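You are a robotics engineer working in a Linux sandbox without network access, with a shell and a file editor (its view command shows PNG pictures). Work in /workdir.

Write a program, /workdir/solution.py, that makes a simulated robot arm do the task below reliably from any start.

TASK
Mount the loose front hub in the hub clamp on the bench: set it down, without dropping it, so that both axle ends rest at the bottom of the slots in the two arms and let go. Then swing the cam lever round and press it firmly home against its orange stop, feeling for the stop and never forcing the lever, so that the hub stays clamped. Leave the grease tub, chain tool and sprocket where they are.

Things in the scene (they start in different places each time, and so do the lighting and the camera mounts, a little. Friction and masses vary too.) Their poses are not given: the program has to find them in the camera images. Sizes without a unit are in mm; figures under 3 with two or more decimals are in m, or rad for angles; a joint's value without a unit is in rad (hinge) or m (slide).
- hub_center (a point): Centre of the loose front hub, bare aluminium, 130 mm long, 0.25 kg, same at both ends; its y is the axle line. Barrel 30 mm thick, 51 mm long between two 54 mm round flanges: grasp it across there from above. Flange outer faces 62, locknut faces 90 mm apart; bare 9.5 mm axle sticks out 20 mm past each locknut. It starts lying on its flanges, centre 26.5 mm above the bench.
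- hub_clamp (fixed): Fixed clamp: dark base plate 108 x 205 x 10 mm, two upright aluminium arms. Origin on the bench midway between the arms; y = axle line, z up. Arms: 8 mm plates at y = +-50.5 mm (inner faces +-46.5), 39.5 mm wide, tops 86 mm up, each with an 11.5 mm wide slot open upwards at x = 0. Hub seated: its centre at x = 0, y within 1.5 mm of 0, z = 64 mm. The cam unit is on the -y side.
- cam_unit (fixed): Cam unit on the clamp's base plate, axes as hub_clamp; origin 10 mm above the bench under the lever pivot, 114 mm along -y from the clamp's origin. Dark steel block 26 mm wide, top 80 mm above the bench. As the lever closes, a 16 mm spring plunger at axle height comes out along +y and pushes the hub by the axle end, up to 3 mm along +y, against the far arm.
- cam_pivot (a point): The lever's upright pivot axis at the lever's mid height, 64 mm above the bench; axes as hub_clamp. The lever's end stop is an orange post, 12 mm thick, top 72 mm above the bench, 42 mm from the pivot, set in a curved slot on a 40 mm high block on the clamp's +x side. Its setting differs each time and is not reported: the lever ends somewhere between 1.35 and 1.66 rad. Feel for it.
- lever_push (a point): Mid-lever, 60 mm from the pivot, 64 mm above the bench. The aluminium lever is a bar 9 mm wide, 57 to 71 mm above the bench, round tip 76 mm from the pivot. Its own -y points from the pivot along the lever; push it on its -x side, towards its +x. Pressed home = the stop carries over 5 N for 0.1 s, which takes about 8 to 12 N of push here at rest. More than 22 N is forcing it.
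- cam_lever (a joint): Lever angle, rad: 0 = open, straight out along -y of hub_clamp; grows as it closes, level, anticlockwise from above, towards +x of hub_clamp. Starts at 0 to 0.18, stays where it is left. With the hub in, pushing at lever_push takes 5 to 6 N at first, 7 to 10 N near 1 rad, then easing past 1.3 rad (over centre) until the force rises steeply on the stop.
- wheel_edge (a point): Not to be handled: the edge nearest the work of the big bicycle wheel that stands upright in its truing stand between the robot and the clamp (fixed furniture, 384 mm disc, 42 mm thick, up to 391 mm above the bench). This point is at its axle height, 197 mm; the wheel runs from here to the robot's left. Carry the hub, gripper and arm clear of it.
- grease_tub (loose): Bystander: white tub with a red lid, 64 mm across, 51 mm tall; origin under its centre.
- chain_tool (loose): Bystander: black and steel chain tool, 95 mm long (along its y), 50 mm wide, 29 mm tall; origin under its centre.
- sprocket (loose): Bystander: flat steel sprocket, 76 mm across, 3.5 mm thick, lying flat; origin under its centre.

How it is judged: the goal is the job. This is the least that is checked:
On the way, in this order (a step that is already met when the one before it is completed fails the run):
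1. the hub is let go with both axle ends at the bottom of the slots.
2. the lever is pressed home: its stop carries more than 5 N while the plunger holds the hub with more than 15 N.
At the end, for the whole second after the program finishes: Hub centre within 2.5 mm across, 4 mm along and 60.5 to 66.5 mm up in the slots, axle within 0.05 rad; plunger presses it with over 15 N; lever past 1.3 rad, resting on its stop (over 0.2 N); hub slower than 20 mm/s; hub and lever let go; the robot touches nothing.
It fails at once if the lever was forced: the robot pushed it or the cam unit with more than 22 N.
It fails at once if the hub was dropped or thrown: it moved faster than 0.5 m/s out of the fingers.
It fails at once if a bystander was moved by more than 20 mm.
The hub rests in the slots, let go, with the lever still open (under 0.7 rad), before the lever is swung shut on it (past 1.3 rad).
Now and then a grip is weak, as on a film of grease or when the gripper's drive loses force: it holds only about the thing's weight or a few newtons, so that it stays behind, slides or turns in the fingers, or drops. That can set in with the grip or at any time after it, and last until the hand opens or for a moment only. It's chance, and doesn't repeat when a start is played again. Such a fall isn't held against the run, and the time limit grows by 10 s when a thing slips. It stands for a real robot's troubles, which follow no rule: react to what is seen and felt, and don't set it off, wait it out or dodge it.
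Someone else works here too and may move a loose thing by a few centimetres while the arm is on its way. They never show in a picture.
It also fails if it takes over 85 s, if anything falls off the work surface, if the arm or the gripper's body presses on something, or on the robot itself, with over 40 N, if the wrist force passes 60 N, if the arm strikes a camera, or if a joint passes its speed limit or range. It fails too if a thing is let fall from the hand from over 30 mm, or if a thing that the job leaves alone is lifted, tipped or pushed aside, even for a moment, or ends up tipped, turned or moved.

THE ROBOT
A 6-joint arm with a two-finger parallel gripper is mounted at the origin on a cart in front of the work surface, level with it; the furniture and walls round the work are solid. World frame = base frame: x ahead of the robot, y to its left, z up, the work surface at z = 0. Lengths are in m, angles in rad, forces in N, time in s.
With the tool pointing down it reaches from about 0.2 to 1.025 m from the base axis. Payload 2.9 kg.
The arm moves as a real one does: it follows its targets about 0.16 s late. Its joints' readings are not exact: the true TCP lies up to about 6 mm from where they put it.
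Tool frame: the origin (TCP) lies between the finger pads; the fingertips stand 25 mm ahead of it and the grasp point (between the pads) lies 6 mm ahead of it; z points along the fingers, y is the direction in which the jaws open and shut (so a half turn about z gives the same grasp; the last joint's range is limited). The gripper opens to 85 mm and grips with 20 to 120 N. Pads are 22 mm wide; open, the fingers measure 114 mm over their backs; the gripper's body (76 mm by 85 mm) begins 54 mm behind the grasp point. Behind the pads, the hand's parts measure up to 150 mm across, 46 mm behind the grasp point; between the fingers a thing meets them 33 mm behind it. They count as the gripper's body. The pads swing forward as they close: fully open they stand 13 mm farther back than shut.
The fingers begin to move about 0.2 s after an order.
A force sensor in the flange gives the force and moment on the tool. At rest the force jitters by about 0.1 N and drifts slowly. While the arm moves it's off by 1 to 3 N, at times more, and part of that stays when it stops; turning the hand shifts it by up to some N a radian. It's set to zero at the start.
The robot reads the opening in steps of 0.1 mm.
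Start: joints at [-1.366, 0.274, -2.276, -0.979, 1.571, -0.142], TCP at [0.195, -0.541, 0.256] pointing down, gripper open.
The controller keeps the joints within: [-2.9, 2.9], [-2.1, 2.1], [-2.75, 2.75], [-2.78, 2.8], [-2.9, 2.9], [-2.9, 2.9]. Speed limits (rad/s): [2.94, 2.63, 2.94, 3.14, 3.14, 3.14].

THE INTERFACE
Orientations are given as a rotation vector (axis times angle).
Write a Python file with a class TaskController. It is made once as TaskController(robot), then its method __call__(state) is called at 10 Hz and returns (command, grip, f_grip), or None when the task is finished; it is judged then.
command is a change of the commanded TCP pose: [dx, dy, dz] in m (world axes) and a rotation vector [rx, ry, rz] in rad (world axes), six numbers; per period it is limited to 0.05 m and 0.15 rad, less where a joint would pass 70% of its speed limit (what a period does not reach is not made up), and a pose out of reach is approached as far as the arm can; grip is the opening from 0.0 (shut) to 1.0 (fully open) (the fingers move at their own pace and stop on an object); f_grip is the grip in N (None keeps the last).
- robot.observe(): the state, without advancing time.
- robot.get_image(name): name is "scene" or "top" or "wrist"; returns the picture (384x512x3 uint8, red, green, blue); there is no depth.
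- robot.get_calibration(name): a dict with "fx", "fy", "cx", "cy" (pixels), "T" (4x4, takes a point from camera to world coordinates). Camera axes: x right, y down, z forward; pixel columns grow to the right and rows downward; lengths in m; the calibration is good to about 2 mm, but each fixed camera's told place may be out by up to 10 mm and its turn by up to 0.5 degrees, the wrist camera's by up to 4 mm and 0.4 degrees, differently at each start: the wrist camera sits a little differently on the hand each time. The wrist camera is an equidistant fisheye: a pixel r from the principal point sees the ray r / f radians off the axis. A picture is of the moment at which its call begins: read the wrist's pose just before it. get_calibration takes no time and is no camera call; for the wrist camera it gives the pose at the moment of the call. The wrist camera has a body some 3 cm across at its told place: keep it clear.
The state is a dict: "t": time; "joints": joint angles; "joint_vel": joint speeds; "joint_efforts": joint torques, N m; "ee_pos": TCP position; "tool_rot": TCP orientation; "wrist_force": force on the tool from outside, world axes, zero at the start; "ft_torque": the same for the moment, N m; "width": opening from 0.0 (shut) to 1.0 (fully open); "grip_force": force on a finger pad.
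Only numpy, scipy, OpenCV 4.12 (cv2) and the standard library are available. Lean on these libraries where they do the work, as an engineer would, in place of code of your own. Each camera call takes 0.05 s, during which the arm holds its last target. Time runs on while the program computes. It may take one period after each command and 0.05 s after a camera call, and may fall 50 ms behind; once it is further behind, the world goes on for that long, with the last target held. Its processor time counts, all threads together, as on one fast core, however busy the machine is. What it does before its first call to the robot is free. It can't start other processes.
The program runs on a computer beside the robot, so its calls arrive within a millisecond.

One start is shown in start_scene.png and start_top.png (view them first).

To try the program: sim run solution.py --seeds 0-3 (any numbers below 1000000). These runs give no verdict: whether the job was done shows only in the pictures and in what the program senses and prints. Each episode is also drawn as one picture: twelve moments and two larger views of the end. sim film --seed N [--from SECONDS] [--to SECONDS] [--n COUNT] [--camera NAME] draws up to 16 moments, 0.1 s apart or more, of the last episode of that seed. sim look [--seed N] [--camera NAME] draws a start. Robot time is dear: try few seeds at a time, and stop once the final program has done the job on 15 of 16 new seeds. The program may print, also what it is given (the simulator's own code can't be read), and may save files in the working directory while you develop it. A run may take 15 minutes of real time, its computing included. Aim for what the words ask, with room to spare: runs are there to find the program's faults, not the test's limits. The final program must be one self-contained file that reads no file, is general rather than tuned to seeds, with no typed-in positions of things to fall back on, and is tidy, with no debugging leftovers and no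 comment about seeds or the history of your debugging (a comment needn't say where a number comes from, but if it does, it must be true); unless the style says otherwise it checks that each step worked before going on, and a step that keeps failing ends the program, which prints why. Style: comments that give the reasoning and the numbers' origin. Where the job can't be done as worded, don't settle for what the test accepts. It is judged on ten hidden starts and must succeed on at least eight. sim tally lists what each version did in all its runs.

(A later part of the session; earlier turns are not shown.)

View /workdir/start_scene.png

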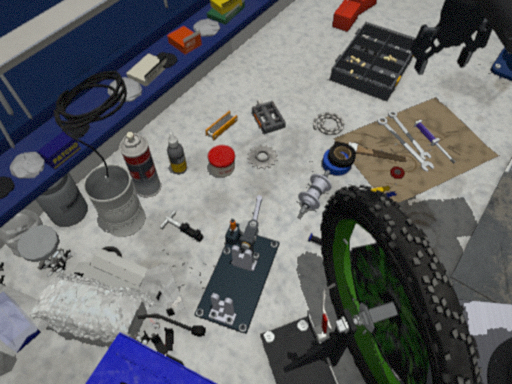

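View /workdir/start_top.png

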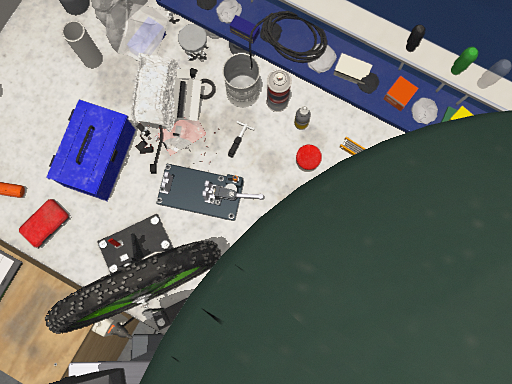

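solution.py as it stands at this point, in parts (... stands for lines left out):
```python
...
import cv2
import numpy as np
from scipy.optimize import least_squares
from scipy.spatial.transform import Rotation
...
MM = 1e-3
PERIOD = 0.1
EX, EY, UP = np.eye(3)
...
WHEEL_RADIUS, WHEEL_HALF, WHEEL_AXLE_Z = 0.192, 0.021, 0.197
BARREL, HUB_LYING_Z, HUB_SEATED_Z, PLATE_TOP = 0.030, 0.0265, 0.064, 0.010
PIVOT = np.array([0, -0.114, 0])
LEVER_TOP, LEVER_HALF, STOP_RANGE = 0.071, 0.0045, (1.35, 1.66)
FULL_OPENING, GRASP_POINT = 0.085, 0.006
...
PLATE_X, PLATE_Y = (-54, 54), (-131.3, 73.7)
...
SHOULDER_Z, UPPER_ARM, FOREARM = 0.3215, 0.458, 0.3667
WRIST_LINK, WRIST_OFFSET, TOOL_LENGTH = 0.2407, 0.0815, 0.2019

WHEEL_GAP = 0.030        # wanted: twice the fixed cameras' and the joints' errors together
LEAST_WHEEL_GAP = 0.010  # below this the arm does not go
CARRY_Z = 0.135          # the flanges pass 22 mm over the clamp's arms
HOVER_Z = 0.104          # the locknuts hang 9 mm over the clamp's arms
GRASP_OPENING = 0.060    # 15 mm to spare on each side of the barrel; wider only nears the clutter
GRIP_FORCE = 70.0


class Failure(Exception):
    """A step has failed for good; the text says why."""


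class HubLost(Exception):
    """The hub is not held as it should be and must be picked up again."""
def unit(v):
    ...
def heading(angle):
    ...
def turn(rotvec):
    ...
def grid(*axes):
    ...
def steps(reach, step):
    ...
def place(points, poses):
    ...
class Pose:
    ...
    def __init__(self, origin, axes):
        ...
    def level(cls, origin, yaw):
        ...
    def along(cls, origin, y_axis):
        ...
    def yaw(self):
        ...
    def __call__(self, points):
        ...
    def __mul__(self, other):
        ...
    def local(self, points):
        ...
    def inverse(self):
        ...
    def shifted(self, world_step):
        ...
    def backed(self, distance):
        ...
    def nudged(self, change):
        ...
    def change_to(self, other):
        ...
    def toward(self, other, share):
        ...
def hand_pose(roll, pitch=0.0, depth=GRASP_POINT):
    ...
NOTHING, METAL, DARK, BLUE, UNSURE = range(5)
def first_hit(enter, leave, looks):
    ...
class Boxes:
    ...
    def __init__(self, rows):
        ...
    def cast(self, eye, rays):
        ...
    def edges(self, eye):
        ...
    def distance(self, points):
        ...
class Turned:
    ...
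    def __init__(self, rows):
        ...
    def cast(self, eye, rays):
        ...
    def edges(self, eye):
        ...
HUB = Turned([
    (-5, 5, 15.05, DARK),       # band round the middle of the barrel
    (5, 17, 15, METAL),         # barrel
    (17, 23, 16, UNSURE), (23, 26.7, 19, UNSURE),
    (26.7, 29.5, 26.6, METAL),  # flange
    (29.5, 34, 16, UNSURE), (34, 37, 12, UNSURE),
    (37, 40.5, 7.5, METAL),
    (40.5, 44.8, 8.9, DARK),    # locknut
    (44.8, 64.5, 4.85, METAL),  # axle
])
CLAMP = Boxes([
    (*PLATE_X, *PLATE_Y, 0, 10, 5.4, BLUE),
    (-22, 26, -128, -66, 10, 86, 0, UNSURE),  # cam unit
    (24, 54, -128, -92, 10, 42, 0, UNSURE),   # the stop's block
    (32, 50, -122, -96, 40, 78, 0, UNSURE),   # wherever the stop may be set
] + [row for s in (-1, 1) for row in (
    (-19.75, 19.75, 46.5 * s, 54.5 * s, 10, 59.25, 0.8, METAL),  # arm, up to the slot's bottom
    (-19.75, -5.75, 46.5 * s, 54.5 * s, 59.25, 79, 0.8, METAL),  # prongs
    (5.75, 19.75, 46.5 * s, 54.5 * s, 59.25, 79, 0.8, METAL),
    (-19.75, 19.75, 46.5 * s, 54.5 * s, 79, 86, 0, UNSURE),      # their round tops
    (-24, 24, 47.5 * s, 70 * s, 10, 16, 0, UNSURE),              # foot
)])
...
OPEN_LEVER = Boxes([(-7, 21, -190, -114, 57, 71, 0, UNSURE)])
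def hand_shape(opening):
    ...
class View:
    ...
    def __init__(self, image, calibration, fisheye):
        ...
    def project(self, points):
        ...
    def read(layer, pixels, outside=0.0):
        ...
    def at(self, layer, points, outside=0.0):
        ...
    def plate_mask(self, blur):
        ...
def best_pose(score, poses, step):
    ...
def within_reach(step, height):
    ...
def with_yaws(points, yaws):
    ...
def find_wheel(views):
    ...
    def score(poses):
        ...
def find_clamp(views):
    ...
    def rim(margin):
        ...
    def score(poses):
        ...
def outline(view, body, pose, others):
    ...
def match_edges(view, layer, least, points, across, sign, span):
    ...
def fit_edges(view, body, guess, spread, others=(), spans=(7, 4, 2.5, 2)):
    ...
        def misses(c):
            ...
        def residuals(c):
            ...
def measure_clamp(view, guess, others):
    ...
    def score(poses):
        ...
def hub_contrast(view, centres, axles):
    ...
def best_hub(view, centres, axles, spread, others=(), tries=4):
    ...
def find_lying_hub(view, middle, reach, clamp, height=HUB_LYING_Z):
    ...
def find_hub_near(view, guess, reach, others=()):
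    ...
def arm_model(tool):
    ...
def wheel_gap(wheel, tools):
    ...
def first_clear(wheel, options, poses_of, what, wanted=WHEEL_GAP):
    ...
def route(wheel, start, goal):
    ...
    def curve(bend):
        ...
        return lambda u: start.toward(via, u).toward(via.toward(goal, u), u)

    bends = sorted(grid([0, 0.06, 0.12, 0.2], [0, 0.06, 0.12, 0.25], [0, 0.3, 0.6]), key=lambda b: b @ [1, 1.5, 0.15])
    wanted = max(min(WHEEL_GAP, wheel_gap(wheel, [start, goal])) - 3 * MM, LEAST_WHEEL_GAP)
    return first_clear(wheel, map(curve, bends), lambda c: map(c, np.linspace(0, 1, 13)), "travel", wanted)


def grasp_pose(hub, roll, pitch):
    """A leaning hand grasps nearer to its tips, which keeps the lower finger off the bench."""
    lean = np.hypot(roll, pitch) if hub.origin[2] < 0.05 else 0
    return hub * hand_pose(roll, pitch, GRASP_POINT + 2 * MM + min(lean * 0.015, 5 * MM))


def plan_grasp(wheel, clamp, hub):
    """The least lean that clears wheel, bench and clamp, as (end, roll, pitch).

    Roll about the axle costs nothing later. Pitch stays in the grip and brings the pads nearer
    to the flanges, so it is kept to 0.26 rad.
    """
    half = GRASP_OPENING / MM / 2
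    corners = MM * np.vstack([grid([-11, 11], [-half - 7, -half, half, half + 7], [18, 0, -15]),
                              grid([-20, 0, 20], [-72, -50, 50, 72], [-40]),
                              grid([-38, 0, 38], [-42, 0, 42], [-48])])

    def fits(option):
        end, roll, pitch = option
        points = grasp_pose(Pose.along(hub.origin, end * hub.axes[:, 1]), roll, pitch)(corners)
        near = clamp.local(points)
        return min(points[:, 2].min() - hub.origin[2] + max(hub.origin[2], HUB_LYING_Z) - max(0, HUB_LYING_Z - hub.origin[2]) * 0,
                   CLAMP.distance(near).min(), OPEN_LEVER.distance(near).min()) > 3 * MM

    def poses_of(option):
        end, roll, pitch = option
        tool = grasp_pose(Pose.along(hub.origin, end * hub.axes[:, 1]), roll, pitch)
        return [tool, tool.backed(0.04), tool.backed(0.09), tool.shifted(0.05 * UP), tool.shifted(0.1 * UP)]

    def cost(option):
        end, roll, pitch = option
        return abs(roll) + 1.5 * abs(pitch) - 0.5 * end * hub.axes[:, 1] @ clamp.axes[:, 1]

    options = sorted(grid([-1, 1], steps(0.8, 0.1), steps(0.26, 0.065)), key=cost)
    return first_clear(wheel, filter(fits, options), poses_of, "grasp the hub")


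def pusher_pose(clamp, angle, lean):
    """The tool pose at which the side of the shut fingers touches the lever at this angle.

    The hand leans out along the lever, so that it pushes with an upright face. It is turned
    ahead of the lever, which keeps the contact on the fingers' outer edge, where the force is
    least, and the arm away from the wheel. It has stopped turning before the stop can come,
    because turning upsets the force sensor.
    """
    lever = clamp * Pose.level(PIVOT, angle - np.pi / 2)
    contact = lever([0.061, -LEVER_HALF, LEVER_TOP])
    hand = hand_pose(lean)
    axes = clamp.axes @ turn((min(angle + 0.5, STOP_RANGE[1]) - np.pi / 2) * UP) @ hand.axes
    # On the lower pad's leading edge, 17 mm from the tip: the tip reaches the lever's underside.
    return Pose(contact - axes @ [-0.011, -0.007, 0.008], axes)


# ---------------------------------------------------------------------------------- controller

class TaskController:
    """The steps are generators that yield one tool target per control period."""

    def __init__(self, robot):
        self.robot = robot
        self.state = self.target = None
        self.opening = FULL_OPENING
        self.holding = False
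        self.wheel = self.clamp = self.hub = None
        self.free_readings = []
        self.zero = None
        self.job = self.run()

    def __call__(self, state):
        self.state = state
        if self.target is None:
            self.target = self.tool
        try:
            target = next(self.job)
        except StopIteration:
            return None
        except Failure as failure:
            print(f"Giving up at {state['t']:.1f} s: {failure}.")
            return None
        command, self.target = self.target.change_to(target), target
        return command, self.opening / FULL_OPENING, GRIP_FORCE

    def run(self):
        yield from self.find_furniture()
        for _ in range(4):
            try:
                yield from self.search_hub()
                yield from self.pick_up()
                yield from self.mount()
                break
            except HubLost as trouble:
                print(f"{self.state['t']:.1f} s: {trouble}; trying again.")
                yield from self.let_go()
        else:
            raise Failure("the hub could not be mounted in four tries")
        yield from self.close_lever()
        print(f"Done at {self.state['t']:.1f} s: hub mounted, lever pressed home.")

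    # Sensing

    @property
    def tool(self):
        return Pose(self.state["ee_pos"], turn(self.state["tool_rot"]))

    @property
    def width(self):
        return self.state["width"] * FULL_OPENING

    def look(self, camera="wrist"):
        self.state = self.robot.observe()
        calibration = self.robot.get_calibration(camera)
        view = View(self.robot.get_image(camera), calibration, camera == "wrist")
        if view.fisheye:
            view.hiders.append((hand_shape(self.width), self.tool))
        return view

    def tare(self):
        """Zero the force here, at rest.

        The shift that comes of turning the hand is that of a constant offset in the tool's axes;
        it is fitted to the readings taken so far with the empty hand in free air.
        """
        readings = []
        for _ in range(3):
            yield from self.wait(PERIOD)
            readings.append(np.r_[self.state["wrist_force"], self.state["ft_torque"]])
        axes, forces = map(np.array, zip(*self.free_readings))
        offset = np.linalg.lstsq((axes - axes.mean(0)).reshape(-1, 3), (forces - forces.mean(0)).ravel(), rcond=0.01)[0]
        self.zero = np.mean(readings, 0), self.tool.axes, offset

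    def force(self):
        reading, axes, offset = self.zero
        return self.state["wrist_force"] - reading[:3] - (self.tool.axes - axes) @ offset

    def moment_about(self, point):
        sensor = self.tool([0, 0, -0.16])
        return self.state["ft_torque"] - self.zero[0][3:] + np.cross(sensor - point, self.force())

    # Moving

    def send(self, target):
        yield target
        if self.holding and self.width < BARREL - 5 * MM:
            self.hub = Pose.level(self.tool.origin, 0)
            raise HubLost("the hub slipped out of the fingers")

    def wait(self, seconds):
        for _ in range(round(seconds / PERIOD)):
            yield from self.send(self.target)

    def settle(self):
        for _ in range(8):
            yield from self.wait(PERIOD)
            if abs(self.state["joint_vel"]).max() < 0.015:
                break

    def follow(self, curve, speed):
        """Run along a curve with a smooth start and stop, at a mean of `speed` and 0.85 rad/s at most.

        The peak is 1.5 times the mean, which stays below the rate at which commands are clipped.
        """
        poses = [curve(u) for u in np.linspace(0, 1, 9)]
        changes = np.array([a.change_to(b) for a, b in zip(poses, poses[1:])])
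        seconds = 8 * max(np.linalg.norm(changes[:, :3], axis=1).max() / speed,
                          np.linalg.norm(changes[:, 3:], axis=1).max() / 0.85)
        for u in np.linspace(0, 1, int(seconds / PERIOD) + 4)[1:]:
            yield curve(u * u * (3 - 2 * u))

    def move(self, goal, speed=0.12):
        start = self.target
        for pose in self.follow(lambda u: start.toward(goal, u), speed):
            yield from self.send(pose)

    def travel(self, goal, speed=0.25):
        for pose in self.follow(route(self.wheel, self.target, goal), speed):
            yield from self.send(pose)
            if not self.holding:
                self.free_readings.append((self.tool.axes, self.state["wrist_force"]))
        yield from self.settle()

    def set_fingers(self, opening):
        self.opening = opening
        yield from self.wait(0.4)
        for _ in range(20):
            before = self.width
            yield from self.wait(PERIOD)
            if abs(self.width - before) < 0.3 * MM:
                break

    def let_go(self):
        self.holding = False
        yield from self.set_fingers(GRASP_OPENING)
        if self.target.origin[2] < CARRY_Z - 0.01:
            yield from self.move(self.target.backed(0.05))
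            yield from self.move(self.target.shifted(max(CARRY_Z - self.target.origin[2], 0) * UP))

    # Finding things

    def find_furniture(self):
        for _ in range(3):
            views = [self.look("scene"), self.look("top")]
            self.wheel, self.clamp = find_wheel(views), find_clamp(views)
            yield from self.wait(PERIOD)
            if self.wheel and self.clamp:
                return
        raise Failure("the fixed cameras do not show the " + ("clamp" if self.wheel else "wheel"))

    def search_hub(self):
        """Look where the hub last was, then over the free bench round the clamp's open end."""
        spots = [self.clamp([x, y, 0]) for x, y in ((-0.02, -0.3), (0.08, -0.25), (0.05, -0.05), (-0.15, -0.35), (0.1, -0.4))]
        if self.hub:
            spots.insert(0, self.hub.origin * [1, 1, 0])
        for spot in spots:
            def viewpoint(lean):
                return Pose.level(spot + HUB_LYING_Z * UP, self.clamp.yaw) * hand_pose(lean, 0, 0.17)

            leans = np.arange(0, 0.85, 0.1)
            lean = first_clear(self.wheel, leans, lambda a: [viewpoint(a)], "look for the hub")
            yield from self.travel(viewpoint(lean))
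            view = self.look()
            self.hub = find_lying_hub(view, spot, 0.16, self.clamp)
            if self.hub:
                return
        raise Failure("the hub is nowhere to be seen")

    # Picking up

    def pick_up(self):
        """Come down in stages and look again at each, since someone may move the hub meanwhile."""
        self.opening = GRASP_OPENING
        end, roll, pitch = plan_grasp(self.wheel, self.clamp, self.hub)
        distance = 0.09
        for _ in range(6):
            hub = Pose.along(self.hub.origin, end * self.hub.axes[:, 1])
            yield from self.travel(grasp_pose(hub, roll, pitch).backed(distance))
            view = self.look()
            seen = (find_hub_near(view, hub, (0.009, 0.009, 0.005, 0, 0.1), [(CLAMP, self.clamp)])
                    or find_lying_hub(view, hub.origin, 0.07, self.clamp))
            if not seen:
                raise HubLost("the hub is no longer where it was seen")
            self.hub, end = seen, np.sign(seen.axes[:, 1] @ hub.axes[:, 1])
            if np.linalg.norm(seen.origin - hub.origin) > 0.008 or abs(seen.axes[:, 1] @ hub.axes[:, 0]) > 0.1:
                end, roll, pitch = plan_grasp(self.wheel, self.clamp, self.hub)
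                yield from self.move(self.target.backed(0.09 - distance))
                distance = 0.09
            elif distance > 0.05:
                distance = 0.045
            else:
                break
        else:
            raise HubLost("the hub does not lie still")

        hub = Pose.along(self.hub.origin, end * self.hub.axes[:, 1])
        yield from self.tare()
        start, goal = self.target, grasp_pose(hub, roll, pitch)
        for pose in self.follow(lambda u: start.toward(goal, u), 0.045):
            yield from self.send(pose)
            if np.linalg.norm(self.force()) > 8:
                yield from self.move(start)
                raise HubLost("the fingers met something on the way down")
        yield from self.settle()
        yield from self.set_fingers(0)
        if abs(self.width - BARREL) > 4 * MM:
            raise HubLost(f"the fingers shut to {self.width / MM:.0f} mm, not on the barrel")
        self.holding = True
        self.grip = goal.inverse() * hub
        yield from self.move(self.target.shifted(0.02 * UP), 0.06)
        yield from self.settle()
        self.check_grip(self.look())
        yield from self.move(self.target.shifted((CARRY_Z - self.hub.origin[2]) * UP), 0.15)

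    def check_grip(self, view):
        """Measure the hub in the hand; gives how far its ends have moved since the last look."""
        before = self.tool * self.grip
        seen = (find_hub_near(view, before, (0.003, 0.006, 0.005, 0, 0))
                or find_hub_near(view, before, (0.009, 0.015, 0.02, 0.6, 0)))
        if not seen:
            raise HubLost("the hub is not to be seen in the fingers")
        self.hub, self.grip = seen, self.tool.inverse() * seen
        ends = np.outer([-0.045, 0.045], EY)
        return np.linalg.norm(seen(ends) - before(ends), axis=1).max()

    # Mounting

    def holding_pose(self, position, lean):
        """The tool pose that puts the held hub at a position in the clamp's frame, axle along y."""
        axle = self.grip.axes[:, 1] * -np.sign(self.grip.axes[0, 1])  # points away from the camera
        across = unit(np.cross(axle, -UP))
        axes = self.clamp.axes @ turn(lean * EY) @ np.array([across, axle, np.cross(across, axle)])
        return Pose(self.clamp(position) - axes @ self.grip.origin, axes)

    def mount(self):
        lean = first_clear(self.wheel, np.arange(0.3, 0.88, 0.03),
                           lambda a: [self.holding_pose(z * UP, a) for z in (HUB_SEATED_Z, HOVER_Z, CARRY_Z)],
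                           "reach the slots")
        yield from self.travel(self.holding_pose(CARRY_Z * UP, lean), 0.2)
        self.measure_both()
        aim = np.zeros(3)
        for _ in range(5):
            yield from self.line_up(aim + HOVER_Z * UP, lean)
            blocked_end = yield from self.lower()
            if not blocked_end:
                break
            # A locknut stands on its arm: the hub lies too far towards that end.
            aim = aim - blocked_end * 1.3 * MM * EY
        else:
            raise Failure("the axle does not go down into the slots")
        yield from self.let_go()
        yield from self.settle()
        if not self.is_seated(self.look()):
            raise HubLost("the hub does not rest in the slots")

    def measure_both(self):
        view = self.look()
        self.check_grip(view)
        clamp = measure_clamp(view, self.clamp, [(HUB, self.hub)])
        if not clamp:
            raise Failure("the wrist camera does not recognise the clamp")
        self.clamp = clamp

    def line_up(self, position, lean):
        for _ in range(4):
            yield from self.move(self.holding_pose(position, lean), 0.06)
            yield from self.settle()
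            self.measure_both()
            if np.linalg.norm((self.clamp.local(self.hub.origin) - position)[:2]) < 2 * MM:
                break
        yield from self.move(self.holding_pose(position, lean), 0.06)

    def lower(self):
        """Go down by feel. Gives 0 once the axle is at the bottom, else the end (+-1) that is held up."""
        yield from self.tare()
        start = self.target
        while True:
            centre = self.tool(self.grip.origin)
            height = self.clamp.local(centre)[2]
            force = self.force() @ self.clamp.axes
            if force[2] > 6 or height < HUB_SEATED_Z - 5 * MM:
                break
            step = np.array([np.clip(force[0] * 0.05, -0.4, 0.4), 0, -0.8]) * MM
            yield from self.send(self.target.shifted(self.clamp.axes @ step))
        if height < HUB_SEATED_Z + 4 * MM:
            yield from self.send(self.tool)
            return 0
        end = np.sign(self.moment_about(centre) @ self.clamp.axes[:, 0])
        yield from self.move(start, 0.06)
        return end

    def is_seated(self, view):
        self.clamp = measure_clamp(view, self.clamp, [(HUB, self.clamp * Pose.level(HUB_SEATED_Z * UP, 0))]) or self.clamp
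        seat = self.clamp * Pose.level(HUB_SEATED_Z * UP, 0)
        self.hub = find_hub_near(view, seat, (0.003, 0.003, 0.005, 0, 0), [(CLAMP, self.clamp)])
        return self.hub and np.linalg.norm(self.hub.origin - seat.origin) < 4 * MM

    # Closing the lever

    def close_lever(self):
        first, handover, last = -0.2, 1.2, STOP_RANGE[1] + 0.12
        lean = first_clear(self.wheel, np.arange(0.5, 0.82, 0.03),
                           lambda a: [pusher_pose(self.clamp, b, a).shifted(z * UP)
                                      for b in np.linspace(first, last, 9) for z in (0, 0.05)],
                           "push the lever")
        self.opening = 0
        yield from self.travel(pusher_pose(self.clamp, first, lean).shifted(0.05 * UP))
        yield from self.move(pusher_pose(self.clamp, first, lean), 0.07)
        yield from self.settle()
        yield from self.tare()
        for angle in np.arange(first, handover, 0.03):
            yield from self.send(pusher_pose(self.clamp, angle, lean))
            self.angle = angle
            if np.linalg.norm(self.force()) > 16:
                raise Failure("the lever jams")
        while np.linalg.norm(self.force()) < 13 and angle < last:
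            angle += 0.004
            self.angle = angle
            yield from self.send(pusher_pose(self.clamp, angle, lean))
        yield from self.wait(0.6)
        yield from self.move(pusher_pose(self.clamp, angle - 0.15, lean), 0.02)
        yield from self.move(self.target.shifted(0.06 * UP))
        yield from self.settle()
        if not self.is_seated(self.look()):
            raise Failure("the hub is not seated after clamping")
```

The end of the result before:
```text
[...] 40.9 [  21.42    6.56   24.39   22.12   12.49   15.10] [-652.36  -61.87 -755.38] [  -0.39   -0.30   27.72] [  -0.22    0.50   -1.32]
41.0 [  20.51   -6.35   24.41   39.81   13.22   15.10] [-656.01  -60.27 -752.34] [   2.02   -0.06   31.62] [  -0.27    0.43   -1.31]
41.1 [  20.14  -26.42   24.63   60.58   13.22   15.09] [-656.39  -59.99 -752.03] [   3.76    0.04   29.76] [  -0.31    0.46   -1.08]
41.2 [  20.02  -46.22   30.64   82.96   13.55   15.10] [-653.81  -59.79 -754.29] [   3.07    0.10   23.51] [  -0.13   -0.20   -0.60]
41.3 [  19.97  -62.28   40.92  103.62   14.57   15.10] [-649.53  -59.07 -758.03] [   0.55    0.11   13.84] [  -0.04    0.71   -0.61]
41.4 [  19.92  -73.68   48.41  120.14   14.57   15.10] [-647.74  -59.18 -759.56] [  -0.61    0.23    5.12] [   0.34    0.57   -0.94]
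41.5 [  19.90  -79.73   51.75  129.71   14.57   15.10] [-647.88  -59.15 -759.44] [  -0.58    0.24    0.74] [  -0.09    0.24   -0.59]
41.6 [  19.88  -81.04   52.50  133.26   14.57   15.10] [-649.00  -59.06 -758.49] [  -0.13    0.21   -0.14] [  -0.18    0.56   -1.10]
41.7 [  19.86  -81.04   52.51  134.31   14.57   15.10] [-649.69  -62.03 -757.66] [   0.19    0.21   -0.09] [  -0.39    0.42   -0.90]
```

```bash
cd /workdir; python3 - <<'E'
s=open('solution.py').read()
a=s.index('def grasp_pose(');b=s.index('def pusher_pose(')
s=s[:a]+'''def grasp_pose(hub, roll, pitch):
    """The barrel a little ahead of the grasp point, more so when leaning: the tips clear the bench."""
    return hub * hand_pose(roll, pitch, GRASP_POINT + 2 * MM + min(np.hypot(roll, pitch) * 0.015, 5 * MM))


def plan_grasp(wheel, clamp, hub):
    """The least lean that clears wheel, bench and clamp: (hub with -y to the camera, roll, pitch).

    Roll about the axle costs nothing later. Pitch stays in the grip and brings the pads nearer
    to the flanges, so it is kept to 0.26 rad.
    """
    half = GRASP_OPENING / MM / 2
    corners = MM * np.vstack([grid([-11, 11], [-half - 7, -half, half, half + 7], [18, 0, -15]),  # pads
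                              grid([-20, 0, 20], [-72, -50, 50, 72], [-40]),                      # links
                              grid([-38, 0, 38], [-42, 0, 42], [-48])])                           # body
    bench = min(hub.origin[2] - HUB_LYING_Z, 4 * MM)

    def fits(option):
        points = grasp_pose(*option)(corners)
        near = clamp.local(points)
        return min(points[:, 2].min() - bench, CLAMP.distance(near).min(), OPEN_LEVER.distance(near).min()) > 3 * MM

    def poses_of(option):
        tool = grasp_pose(*option)
        return [tool, tool.backed(0.04), tool.backed(0.09), tool.shifted(0.05 * UP), tool.shifted(0.1 * UP)]

    def cost(option):
        """Of the two ends, the one that needs less turning on the way to the clamp is cheaper."""
        end, roll, pitch = option
        return abs(roll) + 1.5 * abs(pitch) - 0.5 * end.axes[:, 1] @ clamp.axes[:, 1]

    options = [(Pose.along(hub.origin, sign * hub.axes[:, 1]), roll, pitch)
               for sign, roll, pitch in grid([-1, 1], steps(0.8, 0.1), steps(0.26, 0.065))]
    return first_clear(wheel, filter(fits, sorted(options, key=cost)), poses_of, "grasp the hub")


'''+s[b:]
a=s.index('class TaskController:')
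s=s[:a]+'''class TaskController:
    """The steps are generators that yield one tool target per control period."""

    def __init__(self, robot):
        self.robot = robot
        self.state = self.target = None
        self.opening = FULL_OPENING
        self.wheel = self.clamp = self.hub = None
        self.grip = None          # the hub's pose in the tool frame while it is held
        self.picked_at = None     # the tool pose at which it was grasped
        self.free_readings = []   # (tool axes, force) with the empty hand in free air
        self.zero = None
        self.job = self.run()

    def __call__(self, state):
        self.state = state
        if self.target is None:
            self.target = self.tool
        try:
            target = next(self.job)
        except StopIteration:
            return None
        except Failure as failure:
            print(f"Giving up at {self.state['t']:.1f} s: {failure}.")
            return None
        command, self.target = self.target.change_to(target), target
        return command, self.opening / FULL_OPENING, GRIP_FORCE

    def run(self):
        yield from self.find_furniture()
        yield from self.search_hub()
        for _ in range(4):
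            try:
                yield from self.pick_up()
                yield from self.mount()
            except HubLost as trouble:
                print(f"{self.state['t']:.1f} s: {trouble}.")
                yield from self.put_back()
            yield from self.let_go()
            yield from self.search_hub()
            if self.hub_is_seated():
                break
        else:
            raise Failure("the hub could not be mounted in four tries")
        yield from self.close_lever()
        yield from self.search_hub()
        if not self.hub_is_seated():
            raise Failure("the hub has left its seat during clamping")
        print(f"Done at {self.state['t']:.1f} s: hub mounted, lever pressed home.")

    # Sensing

    @property
    def tool(self):
        return Pose(self.state["ee_pos"], turn(self.state["tool_rot"]))

    @property
    def width(self):
        return self.state["width"] * FULL_OPENING

    @property
    def seat(self):
        return self.clamp * Pose.level(HUB_SEATED_Z * UP, 0)

    def hub_is_seated(self):
        """Seated, the hub has 1 to 1.5 mm of play; an end on top of its arm stands 24 mm high."""
        ends = self.seat.local(self.hub(np.outer([-0.05, 0.05], EY)))
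        return abs(ends[:, ::2]).max() < 6 * MM and abs(ends[:, 1].mean()) < 4 * MM

    def look(self, camera="wrist"):
        self.state = self.robot.observe()
        calibration = self.robot.get_calibration(camera)
        view = View(self.robot.get_image(camera), calibration, camera == "wrist")
        if view.fisheye:
            view.hiders.append((hand_shape(self.width), self.tool))
        return view

    def tare(self):
        """Zero the force here, at rest.

        The shift that comes of turning the hand is that of a constant offset in the tool's axes,
        which is fitted to the free-air readings so far.
        """
        readings = []
        for _ in range(3):
            yield from self.wait(PERIOD)
            readings.append(np.r_[self.state["wrist_force"], self.state["ft_torque"]])
        axes, forces = (np.array(column) - np.mean(column, 0) for column in zip(*self.free_readings))
        offset = np.linalg.lstsq(axes.reshape(-1, 3), forces.ravel(), rcond=0.01)[0]
        self.zero = np.mean(readings, 0), self.tool.axes, offset

    def force(self):
        reading, axes, offset = self.zero
        return self.state["wrist_force"] - reading[:3] - (self.tool.axes - axes) @ offset

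    def mean_force(self):
        forces = []
        for _ in range(3):
            yield from self.wait(PERIOD)
            forces.append(self.force())
        return np.mean(forces, 0)

    def moment_about(self, point):
        sensor = self.tool([0, 0, -0.16])  # roughly the flange; only the moment's sign is used
        return self.state["ft_torque"] - self.zero[0][3:] + np.cross(sensor - point, self.force())

    # Moving

    def send(self, target):
        """One period. Every step goes through here, so a hub that falls is missed at once."""
        yield target
        if self.grip and self.width < BARREL * 2 / 3:
            self.hub, self.grip = self.tool * self.grip, None
            raise HubLost("the hub slipped out of the fingers")

    def wait(self, seconds):
        for _ in range(round(seconds / PERIOD)):
            yield from self.send(self.target)

    def settle(self):
        """Joints that stick can start late, so the arm must be both still and near its target."""
        for _ in range(10):
            yield from self.wait(PERIOD)
            lag = np.linalg.norm(self.target.origin - self.tool.origin)
            if abs(self.state["joint_vel"]).max() < 0.015 and lag < 2.5 * MM:
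                break

    @staticmethod
    def timed(curve, speed):
        """A curve's poses, one a period, starting and stopping smoothly; `speed` is the mean.

        Turning is held to a mean of 0.85 rad/s. Its peak, 1.5 times that, stays below the
        1.5 rad/s at which commands are clipped.
        """
        poses = [curve(u) for u in np.linspace(0, 1, 9)]
        changes = np.array([a.change_to(b) for a, b in zip(poses, poses[1:])])
        seconds = 8 * max(np.linalg.norm(changes[:, :3], axis=1).max() / speed,
                          np.linalg.norm(changes[:, 3:], axis=1).max() / 0.85)
        for u in np.linspace(0, 1, int(seconds / PERIOD) + 4)[1:]:
            yield curve(u * u * (3 - 2 * u))

    def move(self, goal, speed=0.12, force_limit=None):
        """A short straight move. Gives False if it was cut short at the force limit."""
        start = self.target
        for pose in self.timed(lambda u: start.toward(goal, u), speed):
            yield from self.send(pose)
            if force_limit and np.linalg.norm(self.force()) > force_limit:
                yield from self.send(self.tool.toward(start, 0.05))
                return False
        return True

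    def travel(self, goal, speed=0.25):
        """A longer move, planned round the wheel."""
        for pose in self.timed(route(self.wheel, self.target, goal), speed):
            yield from self.send(pose)
            if not self.grip:
                self.free_readings.append((self.tool.axes, self.state["wrist_force"]))
        yield from self.settle()

    def set_fingers(self, opening):
        self.opening = opening
        yield from self.wait(0.4)
        for _ in range(20):
            before = self.width
            yield from self.wait(PERIOD)
            if abs(self.width - before) < 0.3 * MM:
                break

    def let_go(self):
        """Open and rise to carrying height, first along the fingers so as not to hook the barrel."""
        self.grip = None
        yield from self.set_fingers(GRASP_OPENING)
        if self.target.origin[2] < CARRY_Z - 0.01:
            yield from self.move(self.target.backed(0.05))
            yield from self.move(self.target.shifted(max(CARRY_Z - self.target.origin[2], 0) * UP))

    # Finding things

    def find_furniture(self):
        for _ in range(3):
            views = [self.look("scene"), self.look("top")]
            self.wheel, self.clamp = find_wheel(views), find_clamp(views)
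            yield from self.wait(PERIOD)
            if self.wheel and self.clamp:
                return
        raise Failure("the fixed cameras do not show the " + ("clamp" if self.wheel else "wheel"))

    def search_hub(self):
        """Look where the hub last was, then over the bench round the clamp, lever end first.

        The wheel and the lamp often hide the hub from the fixed cameras, so the wrist's is used.
        """
        spots = [self.clamp([x, y, 0]) for x, y in ((-0.02, -0.3), (0.08, -0.22), (0, 0), (0.1, -0.4), (-0.15, -0.38))]
        if self.hub:
            spots = [self.hub.origin * [1, 1, 0]] * 2 + spots  # twice: it may still be rolling
        for spot in spots:
            at_clamp = np.linalg.norm(self.clamp.local(spot)[:2]) < 0.06
            subject, distance = ((self.seat, 0.1) if at_clamp
                                 else (Pose.level(spot + HUB_LYING_Z * UP, self.clamp.yaw), 0.17))
            viewpoints = [subject * hand_pose(lean, 0, distance) for lean in np.arange(0, 0.85, 0.1)]
            yield from self.travel(first_clear(self.wheel, viewpoints, lambda pose: [pose], "look for the hub"))
            view = self.look()
            hub = self.hub_in_clamp(view) if at_clamp else None
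            hub = hub or find_lying_hub(view, spot, 0.16, self.clamp)
            if hub:
                self.hub = hub
                return
        raise Failure("the hub is nowhere to be seen")

    def hub_in_clamp(self, view):
        """The hub in its seat, askew on the arms or lying on the plate; None if it is not there."""
        self.clamp = measure_clamp(view, self.clamp, [(HUB, self.seat)]) or self.clamp
        others = [(CLAMP, self.clamp)]
        return (find_hub_near(view, self.seat, (0.003, 0.003, 0.005, 0, 0), others)
                or find_hub_near(view, self.seat.shifted(0.01 * UP), (0.018, 0.012, 0.02, 0.4, 0.2), others)
                or find_lying_hub(view, self.seat.origin, 0.1, self.clamp, HUB_LYING_Z + PLATE_TOP))

    # Picking up

    def approach_hub(self):
        """Come down in stages and look at each, since someone may move the hub meanwhile.

        Gives the hub's pose and the grasp's.
        """
        hub, roll, pitch = plan_grasp(self.wheel, self.clamp, self.hub)
        far, near = 0.09, 0.045
        distance = far
        for _ in range(6):
            yield from self.travel(grasp_pose(hub, roll, pitch).backed(distance))
            view = self.look()
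            seen = (find_hub_near(view, hub, (0.009, 0.009, 0.005, 0, 0.1), [(CLAMP, self.clamp)])
                    or find_lying_hub(view, hub.origin, 0.07, self.clamp))
            if not seen:
                raise HubLost("the hub is no longer where it was seen")
            self.hub = seen
            if np.linalg.norm(seen.origin - hub.origin) > 0.008 or abs(seen.axes[:, 1] @ hub.axes[:, 0]) > 0.1:
                yield from self.move(self.target.backed(far - distance))
                hub, roll, pitch = plan_grasp(self.wheel, self.clamp, seen)
                distance = far
                continue
            hub = Pose.along(seen.origin, seen.axes[:, 1] * np.sign(seen.axes[:, 1] @ hub.axes[:, 1]))
            if distance == near:
                return hub, grasp_pose(hub, roll, pitch)
            distance = near
        raise HubLost("the hub does not lie still")

    def pick_up(self):
        self.opening = GRASP_OPENING
        hub, self.picked_at = yield from self.approach_hub()
        yield from self.tare()
        if not (yield from self.move(self.picked_at, 0.04, force_limit=8)):
            raise HubLost("the fingers met something on the way down")
        yield from self.settle()
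        yield from self.set_fingers(0)
        # The soft pads give about 2.5 mm.
        if not BARREL - 6 * MM < self.width < BARREL + 3 * MM:
            raise HubLost(f"the fingers shut to {self.width / MM:.0f} mm, not on the barrel")
        self.grip = self.tool.inverse() * hub
        # A short lift shows whether the grip holds while a fall would still be harmless.
        yield from self.move(self.target.shifted(0.02 * UP), 0.06)
        yield from self.settle()
        if self.measure_grip(self.look()) > 6 * MM or self.state["grip_force"] < GRIP_FORCE / 3:
            raise HubLost("the grip is weak")
        yield from self.move(self.target.shifted((CARRY_Z - self.hub.origin[2]) * UP), 0.15)

    def measure_grip(self, view):
        """Measure the hub in the hand; gives how far its ends have slid over the pads."""
        before, expected = self.grip, self.tool * self.grip
        seen = (find_hub_near(view, expected, (0.006, 0.006, 0.005, 0, 0))
                or find_hub_near(view, expected, (0.012, 0.015, 0.02, 0.6, 0)))
        if not seen:
            raise HubLost("the hub is not to be seen in the fingers")
        self.hub, self.grip = seen, self.tool.inverse() * seen
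        if abs(self.grip.axes[2, 1]) > 0.4:
            raise HubLost("the hub has turned in the fingers")
        ends = np.outer([-0.045, 0.045], EY)
        return np.linalg.norm((self.grip(ends) - before(ends))[:, ::2], axis=1).max()

    def put_back(self):
        """A badly held hub is set down where it came from, never let go in the air."""
        if not self.grip:
            return
        try:
            if self.target.origin[2] > self.picked_at.origin[2] + 0.03:
                high = self.picked_at.shifted((CARRY_Z - self.picked_at.origin[2]) * UP)
                yield from self.move(self.target.shifted(max(CARRY_Z - self.target.origin[2], 0) * UP))
                yield from self.travel(high)
                yield from self.move(self.picked_at.shifted(0.03 * UP))
                yield from self.settle()
            yield from self.tare()
            yield from self.move(self.picked_at, 0.015, force_limit=6)
            yield from self.settle()
            self.hub = self.tool * self.grip
        except HubLost as trouble:
            print(f"{self.state['t']:.1f} s: {trouble}.")

    # Mounting

    def holding_pose(self, position, lean):
        """The tool pose that puts the held hub at a position in the clamp's frame, axle along y."""
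        axle = self.grip.axes[:, 1] * -np.sign(self.grip.axes[0, 1])  # points away from the camera
        across = unit(np.cross(axle, -UP))
        axes = self.clamp.axes @ turn(lean * EY) @ np.array([across, axle, np.cross(across, axle)])
        return Pose(self.clamp(position) - axes @ self.grip.origin, axes)

    def mount(self):
        lean = first_clear(self.wheel, np.arange(0.3, 0.88, 0.03),
                           lambda a: [self.holding_pose(z * UP, a) for z in (HUB_SEATED_Z, HOVER_Z, CARRY_Z)],
                           "reach the slots", WHEEL_GAP + 5 * MM)  # the clamp is still roughly placed
        yield from self.travel(self.holding_pose(CARRY_Z * UP, lean), 0.2)
        self.measure_hub_and_clamp()
        aim = 0.0
        for _ in range(5):
            yield from self.line_up([0, aim, HOVER_Z], lean)
            blocked_end = yield from self.lower(aim)
            if not blocked_end:
                self.hub = self.seat
                return
            # A locknut stands on its arm: the hub lies too far towards that end.
            aim -= blocked_end * 1.3 * MM
        raise Failure("the axle does not go down into the slots")

    def measure_hub_and_clamp(self):
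        view = self.look()
        self.measure_grip(view)
        clamp = measure_clamp(view, self.clamp, [(HUB, self.hub)])
        if not clamp:
            raise Failure("the wrist camera does not recognise the clamp")
        self.clamp = clamp

    def line_up(self, position, lean):
        """Hover over the slots until the picture agrees; the last millimetre is made up on the way down."""
        for _ in range(4):
            yield from self.move(self.holding_pose(position, lean), 0.06)
            yield from self.settle()
            self.measure_hub_and_clamp()
            miss = self.clamp.local(self.hub.origin) - position
            askew = self.clamp.axes[:, ::2].T @ self.hub.axes[:, 1]
            if abs(miss[:2]).max() < 1.5 * MM and abs(askew).max() < 0.02:
                return

    def lower(self, aim):
        """Go down by feel. Gives 0 once the axle is at the bottom, else the end (+-1) that is held up.

        The arm is stiff (over 30 N/mm) and late, so it creeps where the bottom is due.
        """
        yield from self.tare()
        start = self.target
        while True:
            centre = self.tool(self.grip.origin)
            x, y, height = self.clamp.local(centre)
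            force = self.force() @ self.clamp.axes
            if force[2] > 5 or abs(force[:2]).max() > 20 or height < HUB_SEATED_Z - 5 * MM:
                break
            step = [0, 0, -0.3 * MM if height < HUB_SEATED_Z + 5 * MM else -0.8 * MM]
            if height > 0.091:  # above the prongs: steer out what the sticking joints leave
                step[:2] = -0.15 * x, 0.15 * (aim - y)
            else:               # between them: yield to their push
                step[:2] = np.clip(0.04 * force[:2], -0.3, 0.3) * MM
            yield from self.send(self.target.shifted(self.clamp.axes @ step))
        if height < HUB_SEATED_Z + 4 * MM:
            yield from self.send(self.tool)
            return 0
        end = np.sign(self.moment_about(centre) @ self.clamp.axes[:, 0])
        print(f"{self.state['t']:.1f} s: the hub is held up {(height - HUB_SEATED_Z) / MM:.0f} mm above its seat.")
        yield from self.send(self.tool.shifted(2 * MM * UP))
        yield from self.move(start, 0.06)
        return end

    # Closing the lever

    def close_lever(self):
        # The pusher's angles allow for 7 mm (0.12 rad) of error in its place against the lever.
        first, handover, last = -0.2, STOP_RANGE[0] - 0.15, STOP_RANGE[1] + 0.2
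        lean = first_clear(self.wheel, np.arange(0.5, 0.82, 0.03),
                           lambda a: [pusher_pose(self.clamp, angle, a).shifted(z * UP)
                                      for angle in np.linspace(first, last, 9) for z in (0, 0.05)],
                           "push the lever")

        def pusher(angle):
            return pusher_pose(self.clamp, angle, lean)

        self.opening = 0
        yield from self.travel(pusher(first).shifted(0.06 * UP))
        yield from self.tare()
        if not (yield from self.move(pusher(first), 0.05, force_limit=7)):
            raise Failure("the fingers met something beside the lever")
        yield from self.settle()
        yield from self.tare()
        for angle in np.arange(first, handover, 0.03):
            yield from self.send(pusher(angle))
            if np.linalg.norm(self.force()) > 17:
                yield from self.send(pusher(angle - 0.2))
                raise Failure("the lever jams before its stop")
        yield from self.settle()

        for _ in range(3):
            # The sensor drifts while the arm moves, so it is zeroed afresh, off the lever.
            yield from self.move(pusher(angle - 0.15), 0.03)
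            yield from self.settle()
            yield from self.tare()
            yield from self.move(pusher(angle - 0.05), 0.01)
            angle, held = yield from self.feel_for_stop(pusher, angle - 0.05, last)
            yield from self.move(pusher(angle - 0.15), 0.03)
            yield from self.settle()
            # Off the lever again, the sensor shows its drift, or a lever that has sprung back.
            left = yield from self.mean_force()
            if self.push(held - left, angle) > PRESS_FORCE - 1.5 and np.linalg.norm(left) < 3:
                yield from self.move(self.target.shifted(0.06 * UP))
                return
        raise Failure("the lever does not stay pressed home")

    def push(self, force, angle):
        """The part of a force on the tool that turns the lever."""
        return -force @ self.clamp.axes @ heading(angle)

    def feel_for_stop(self, pusher, angle, last):
        """Creep on until the push holds at PRESS_FORCE; gives the angle and the force held.

        On the stop a 0.004 rad step adds about 1.4 N and two more are always under way, so the
        steps are halved for the last newtons.
        """
        while angle < last:
            force = self.force()
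            if self.push(force, angle) > PRESS_FORCE or np.linalg.norm(force) > PRESS_FORCE + 3:
                yield from self.wait(0.2)
                force = yield from self.mean_force()
                if self.push(force, angle) > PRESS_FORCE or np.linalg.norm(force) > PRESS_FORCE + 2:
                    return angle, force
            angle += 0.002 if self.push(force, angle) > PRESS_FORCE - 3.5 else 0.004
            yield from self.send(pusher(angle))
        raise Failure("the lever's stop was not felt")
'''
s=s.replace("GRIP_FORCE = 70.0\n","GRIP_FORCE = 70.0\nPRESS_FORCE = 14.5       # ends near 16 N, between the 12 N that may be needed and the 22 N allowed\n")
open('solution.py','w').write(s)
E
cat solution.py devtail.py > dev.py; sim run dev.py --seeds 1-4
```

```text
seed 1: ran (50.33 s, 0.83 s of it while the program computed)
  peaks (forces smoothed over 0.04 s; joint_speed as a share of its limit): {'wrist_N': 14.77, 'joint_speed': 0.45}
  printed:
    /workdir/d/f_293502.pkl
    0.0 find_furniture mingap 224 {}
    0.4 search_hub mingap 224 {}
      2.3 im2 hub q0.97 [ 412.31 -355.62   26.72] yaw -0.426 tilt [-0.04  1.52] inclamp [ -89.42 -288.33   26.72] ax [204.85 978.79   1.52]
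    2.3 pick_up mingap 32 {}
      3.8 im3 hub q0.91 [ 411.84 -355.53   26.01] yaw -0.427 tilt [-0.    2.71] inclamp [ -89.9  -288.35   26.01] ax [205.27 978.7    2.71]
      4.6 im4 hub q0.93 [ 411.72 -355.58   25.87] yaw -0.427 tilt [-0.45  6.38] inclamp [ -90.   -288.42   25.87] ax [205.41 978.66   6.38]
      8.1 im5 hub q0.95 [ 414.72 -357.22   45.56] yaw -0.423 tilt [0.02 4.9 ] inclamp [ -86.72 -289.37   45.56] ax [201.36 979.51   4.9 ]
    8.9 mount mingap 27 {}
      11.5 im6 hub q0.46 [ 563.26 -101.08  146.52] yaw -0.200 tilt [ 0.88 91.83] inclamp [  2.34  -6.99 146.52] ax [-19.51 995.58  91.83]
      11.5 im6 hub q0.95 [562.82 -94.64 135.86] yaw -0.220 tilt [ 0.  -1.3] inclamp [  0.51  -0.8  135.86] ax [  -0.11 1000.     -1.3 ]
      11.5 im6 clamp q1.00 [ 566.19 -101.99   -4.51] yaw -0.212 tilt [-1.85  1.99] 
      12.8 im7 hub q0.94 [ 566.31 -102.3    99.95] yaw -0.212 tilt [0.   1.64] inclamp [ -0.01  -0.07 104.46] ax [  -0.4  1000.     -0.35]
      12.8 im7 clamp q0.99 [ 566.16 -102.4    -4.2 ] yaw -0.212 tilt [-2.54  1.06] 
    19.0 let_go mingap 27 {'lean': 0.66}
    20.8 search_hub mingap 27 {}
      22.0 im8 clamp q0.96 [ 565.82 -102.2    -4.38] yaw -0.208 tilt [0.28 1.56] 
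      22.0 im8 hub q0.93 [ 567.19 -103.22   61.61] yaw -0.212 tilt [-0.01  3.92] inclamp [ 1.57 -0.61 65.99] ax [  3.46 999.99   2.36]
    22.0 close_lever mingap 27 {}
    47.6 search_hub mingap 27 {'angle': 1.58, 'lean': 0.71}
      48.9 im9 clamp q0.94 [ 565.83 -102.2    -4.4 ] yaw -0.210 tilt [-0.13  1.18] 
      48.9 im9 hub q0.95 [ 567.35 -101.55   61.33] yaw -0.211 tilt [ 0.  -1.1] inclamp [ 1.34  1.03 65.73] ax [   1.19 1000.     -2.28]
    Done at 48.9 s: hub mounted, lever pressed home.
    48.9  mingap 27 {}
seed 2: ran (48.18 s, 0.88 s of it while the program computed)
  peaks (forces smoothed over 0.04 s; joint_speed as a share of its limit): {'wrist_N': 16.89, 'joint_speed': 0.48}; upsets: ['hub was moved 19 mm at 1.6 s']
  printed:
    /workdir/d/f_283280.pkl
    0.0 find_furniture mingap 223 {}
    0.4 search_hub mingap 223 {}
      2.2 im2 hub q0.83 [ 418.92 -379.     24.79] yaw -0.564 tilt [ 0.05 -0.5 ] inclamp [   3.37 -289.75   24.79] ax [ 24.44 999.7   -0.5 ]
    2.2 pick_up mingap 61 {}
      3.7 im3 hub q0.93 [ 419.16 -379.42   24.85] yaw -0.563 tilt [-0.   -2.69] inclamp [   3.79 -289.98   24.85] ax [ 23.3  999.72  -2.69]
      4.6 im4 hub q0.91 [ 419.31 -379.42   24.6 ] yaw -0.563 tilt [0.   6.15] inclamp [   3.92 -289.91   24.6 ] ax [ 22.74 999.72   6.15]
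      7.9 im5 hub q0.96 [ 419.57 -379.91   44.45] yaw -0.563 tilt [-0.    2.89] inclamp [   4.39 -290.2    44.45] ax [ 22.85 999.73   2.89]
    8.9 mount mingap 34 {}
      11.1 im6 hub q0.91 [ 564.11 -129.31  135.62] yaw -0.538 tilt [-0.   -0.83] inclamp [ -0.47  -0.94 135.62] ax [  -1.93 1000.     -0.83]
      11.1 im6 clamp q0.99 [ 553.37 -133.     -2.43] yaw -0.470 tilt [-4.87 -1.51] 
      12.2 im7 hub q0.97 [ 554.04 -133.21  102.01] yaw -0.471 tilt [ 0.   -1.39] inclamp [  0.18  -0.04 104.45] ax [   0.96 1000.      0.13]
      12.2 im7 clamp q1.00 [ 553.22 -132.75   -2.24] yaw -0.472 tilt [-1.31 -1.17] 
    18.6 let_go mingap 30 {'lean': 0.66}
    20.4 search_hub mingap 30 {}
      21.6 im8 clamp q0.99 [ 552.81 -132.53   -3.42] yaw -0.470 tilt [-1.   -1.24] 
      21.6 im8 hub q0.91 [ 553.37 -133.17   61.99] yaw -0.470 tilt [-0.   -4.26] inclamp [ 0.73 -0.4  65.42] ax [  -0.45 1000.     -3.03]
    21.6 close_lever mingap 30 {}
    45.5 search_hub mingap 29 {'angle': 1.49, 'lean': 0.62}
      46.8 im9 clamp q0.99 [ 552.89 -132.53   -3.22] yaw -0.471 tilt [-0.76 -0.27] 
      46.8 im9 hub q0.93 [ 553.82 -131.96   61.79] yaw -0.471 tilt [-0.   -8.01] inclamp [ 0.53  0.92 65.01] ax [ -0.15 999.97  -7.74]
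    Done at 46.8 s: hub mounted, lever pressed home.
    46.8  mingap 29 {}
seed 3: ran (58.05 s, 0.95 s of it while the program computed)
  peaks (forces smoothed over 0.04 s; joint_speed as a share of its limit): {'wrist_N': 17.53, 'joint_speed': 0.54}; upsets: ['hub was moved 25 mm at 1.0 s']
  printed:
    /workdir/d/f_298065.pkl
    0.0 find_furniture mingap 219 {}
    0.4 search_hub mingap 219 {}
      2.1 im2 hub q0.84 [ 383.52 -336.36   28.12] yaw -0.652 tilt [0.01 0.74] inclamp [ -93.93 -231.81   28.12] ax [316.23 948.68   0.74]
    2.1 pick_up mingap 58 {}
      3.8 im3 hub q0.90 [ 382.95 -335.42   27.55] yaw -0.651 tilt [ 0.   -0.98] inclamp [ -94.78 -231.1    27.55] ax [315.39 948.96  -0.98]
      4.7 im4 hub q0.88 [ 382.83 -335.4    27.37] yaw -0.650 tilt [0.   4.08] inclamp [ -94.9  -231.12   27.37] ax [314.8  949.15   4.08]
      8.1 im5 hub q0.84 [ 383.32 -336.02   47.1 ] yaw -0.651 tilt [-0.    1.81] inclamp [ -94.23 -231.54   47.1 ] ax [315.36 948.97   1.81]
    9.0 mount mingap 31 {}
      11.6 im6 hub q0.96 [ 547.97 -148.25  136.04] yaw -0.331 tilt [-0.    1.59] inclamp [  0.69  -0.55 136.04] ax [   0.59 1000.      1.59]
      11.6 im6 clamp q0.98 [ 547.07 -139.26   -1.35] yaw -0.322 tilt [-0.7   0.36] 
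      12.7 im7 hub q0.96 [ 547.06 -139.54  103.12] yaw -0.321 tilt [0.   0.06] inclamp [ -0.    -0.23 104.47] ax [  -1.2 1000.    -0.3]
      12.7 im7 clamp q0.96 [ 547.03 -139.46   -1.17] yaw -0.323 tilt [-0.66  0.17] 
    19.1 let_go mingap 28 {'lean': 0.69}
    20.9 search_hub mingap 28 {}
      22.1 im8 clamp q0.99 [ 546.37 -139.18   -2.12] yaw -0.321 tilt [0.57 1.  ] 
      22.1 im8 hub q0.91 [ 547.47 -139.83   63.85] yaw -0.322 tilt [-0.    0.81] inclamp [ 1.28 -0.2  65.96] ax [   0.86 1000.     -0.2 ]
    22.1 close_lever mingap 28 {}
    55.4 search_hub mingap 28 {'angle': 1.69, 'lean': 0.62}
      56.6 im9 clamp q0.97 [ 546.3  -139.24   -2.34] yaw -0.321 tilt [-0.67 -0.35] 
      56.6 im9 hub q0.96 [ 547.73 -138.66   63.59] yaw -0.322 tilt [ 0.   -1.86] inclamp [ 1.13  0.98 65.94] ax [   0.98 1000.     -1.5 ]
    Done at 56.6 s: hub mounted, lever pressed home.
    56.6  mingap 28 {}
seed 4: ran (32.27 s, 0.82 s of it while the program computed)
  peaks (forces smoothed over 0.04 s; joint_speed as a share of its limit): {'wrist_N': 16.34, 'joint_speed': 0.44}
  printed:
    /workdir/d/f_296512.pkl
    0.0 find_furniture mingap 217 {}
    0.4 search_hub mingap 217 {}
      2.2 im2 hub q0.92 [ 413.53 -359.29   23.14] yaw -0.424 tilt [-0.   -0.08] inclamp [ -36.09 -285.75   23.14] ax [-55.9  998.44  -0.08]
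    2.2 pick_up mingap 43 {}
      3.5 im3 hub q0.93 [ 413.81 -358.79   22.1 ] yaw -0.426 tilt [-0.    4.93] inclamp [ -36.08 -285.17   22.1 ] ax [-54.05 998.53   4.93]
      4.4 im4 hub q0.95 [ 413.72 -358.84   21.83] yaw -0.425 tilt [0.01 7.51] inclamp [ -36.13 -285.26   21.83] ax [-55.16 998.45   7.51]
      7.8 im5 hub q0.96 [ 414.24 -359.32   41.44] yaw -0.423 tilt [0.01 6.31] inclamp [ -35.45 -285.45   41.44] ax [-57.27 998.34   6.31]
    8.8 mount mingap 39 {}
      11.3 im6 hub q0.91 [ 577.58 -123.29  135.1 ] yaw -0.481 tilt [ 0.   -1.59] inclamp [  0.43  -0.67 135.1 ] ax [   0.62 1000.     -1.59]
      11.3 im6 clamp q1.00 [ 578.73 -124.16   -5.73] yaw -0.470 tilt [-2.2   1.66] 
      12.5 im7 hub q0.95 [ 578.94 -124.1    98.71] yaw -0.469 tilt [0.   0.72] inclamp [ -0.07   0.33 104.44] ax [  -0.88 1000.     -0.94]
      12.5 im7 clamp q0.99 [ 578.58 -124.53   -5.43] yaw -0.471 tilt [-2.48  0.5 ] 
    18.9 let_go mingap 26 {'lean': 0.63}
    20.7 search_hub mingap 26 {}
      21.8 im8 clamp q0.98 [ 578.6  -124.94   -6.65] yaw -0.468 tilt [0.62 1.93] 
      21.8 im8 hub q0.90 [ 579.85 -126.29   58.81] yaw -0.471 tilt [-0.01  4.96] inclamp [ 1.77 -0.51 65.46] ax [  3.9  999.99   3.03]
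    21.8 close_lever mingap 26 {}
    Giving up at 31.0 s: the lever jams before its stop.
    31.0  mingap 26 {'angle': 1.12, 'lean': 0.8}
seed 1 drawn, picture: /workdir/pics/film_22_1.png
seed 2 drawn, picture: /workdir/pics/film_22_2.png
seed 3 drawn, picture: /workdir/pics/film_22_3.png
seed 4 drawn, picture: /workdir/pics/film_22_4.png
4 run
```

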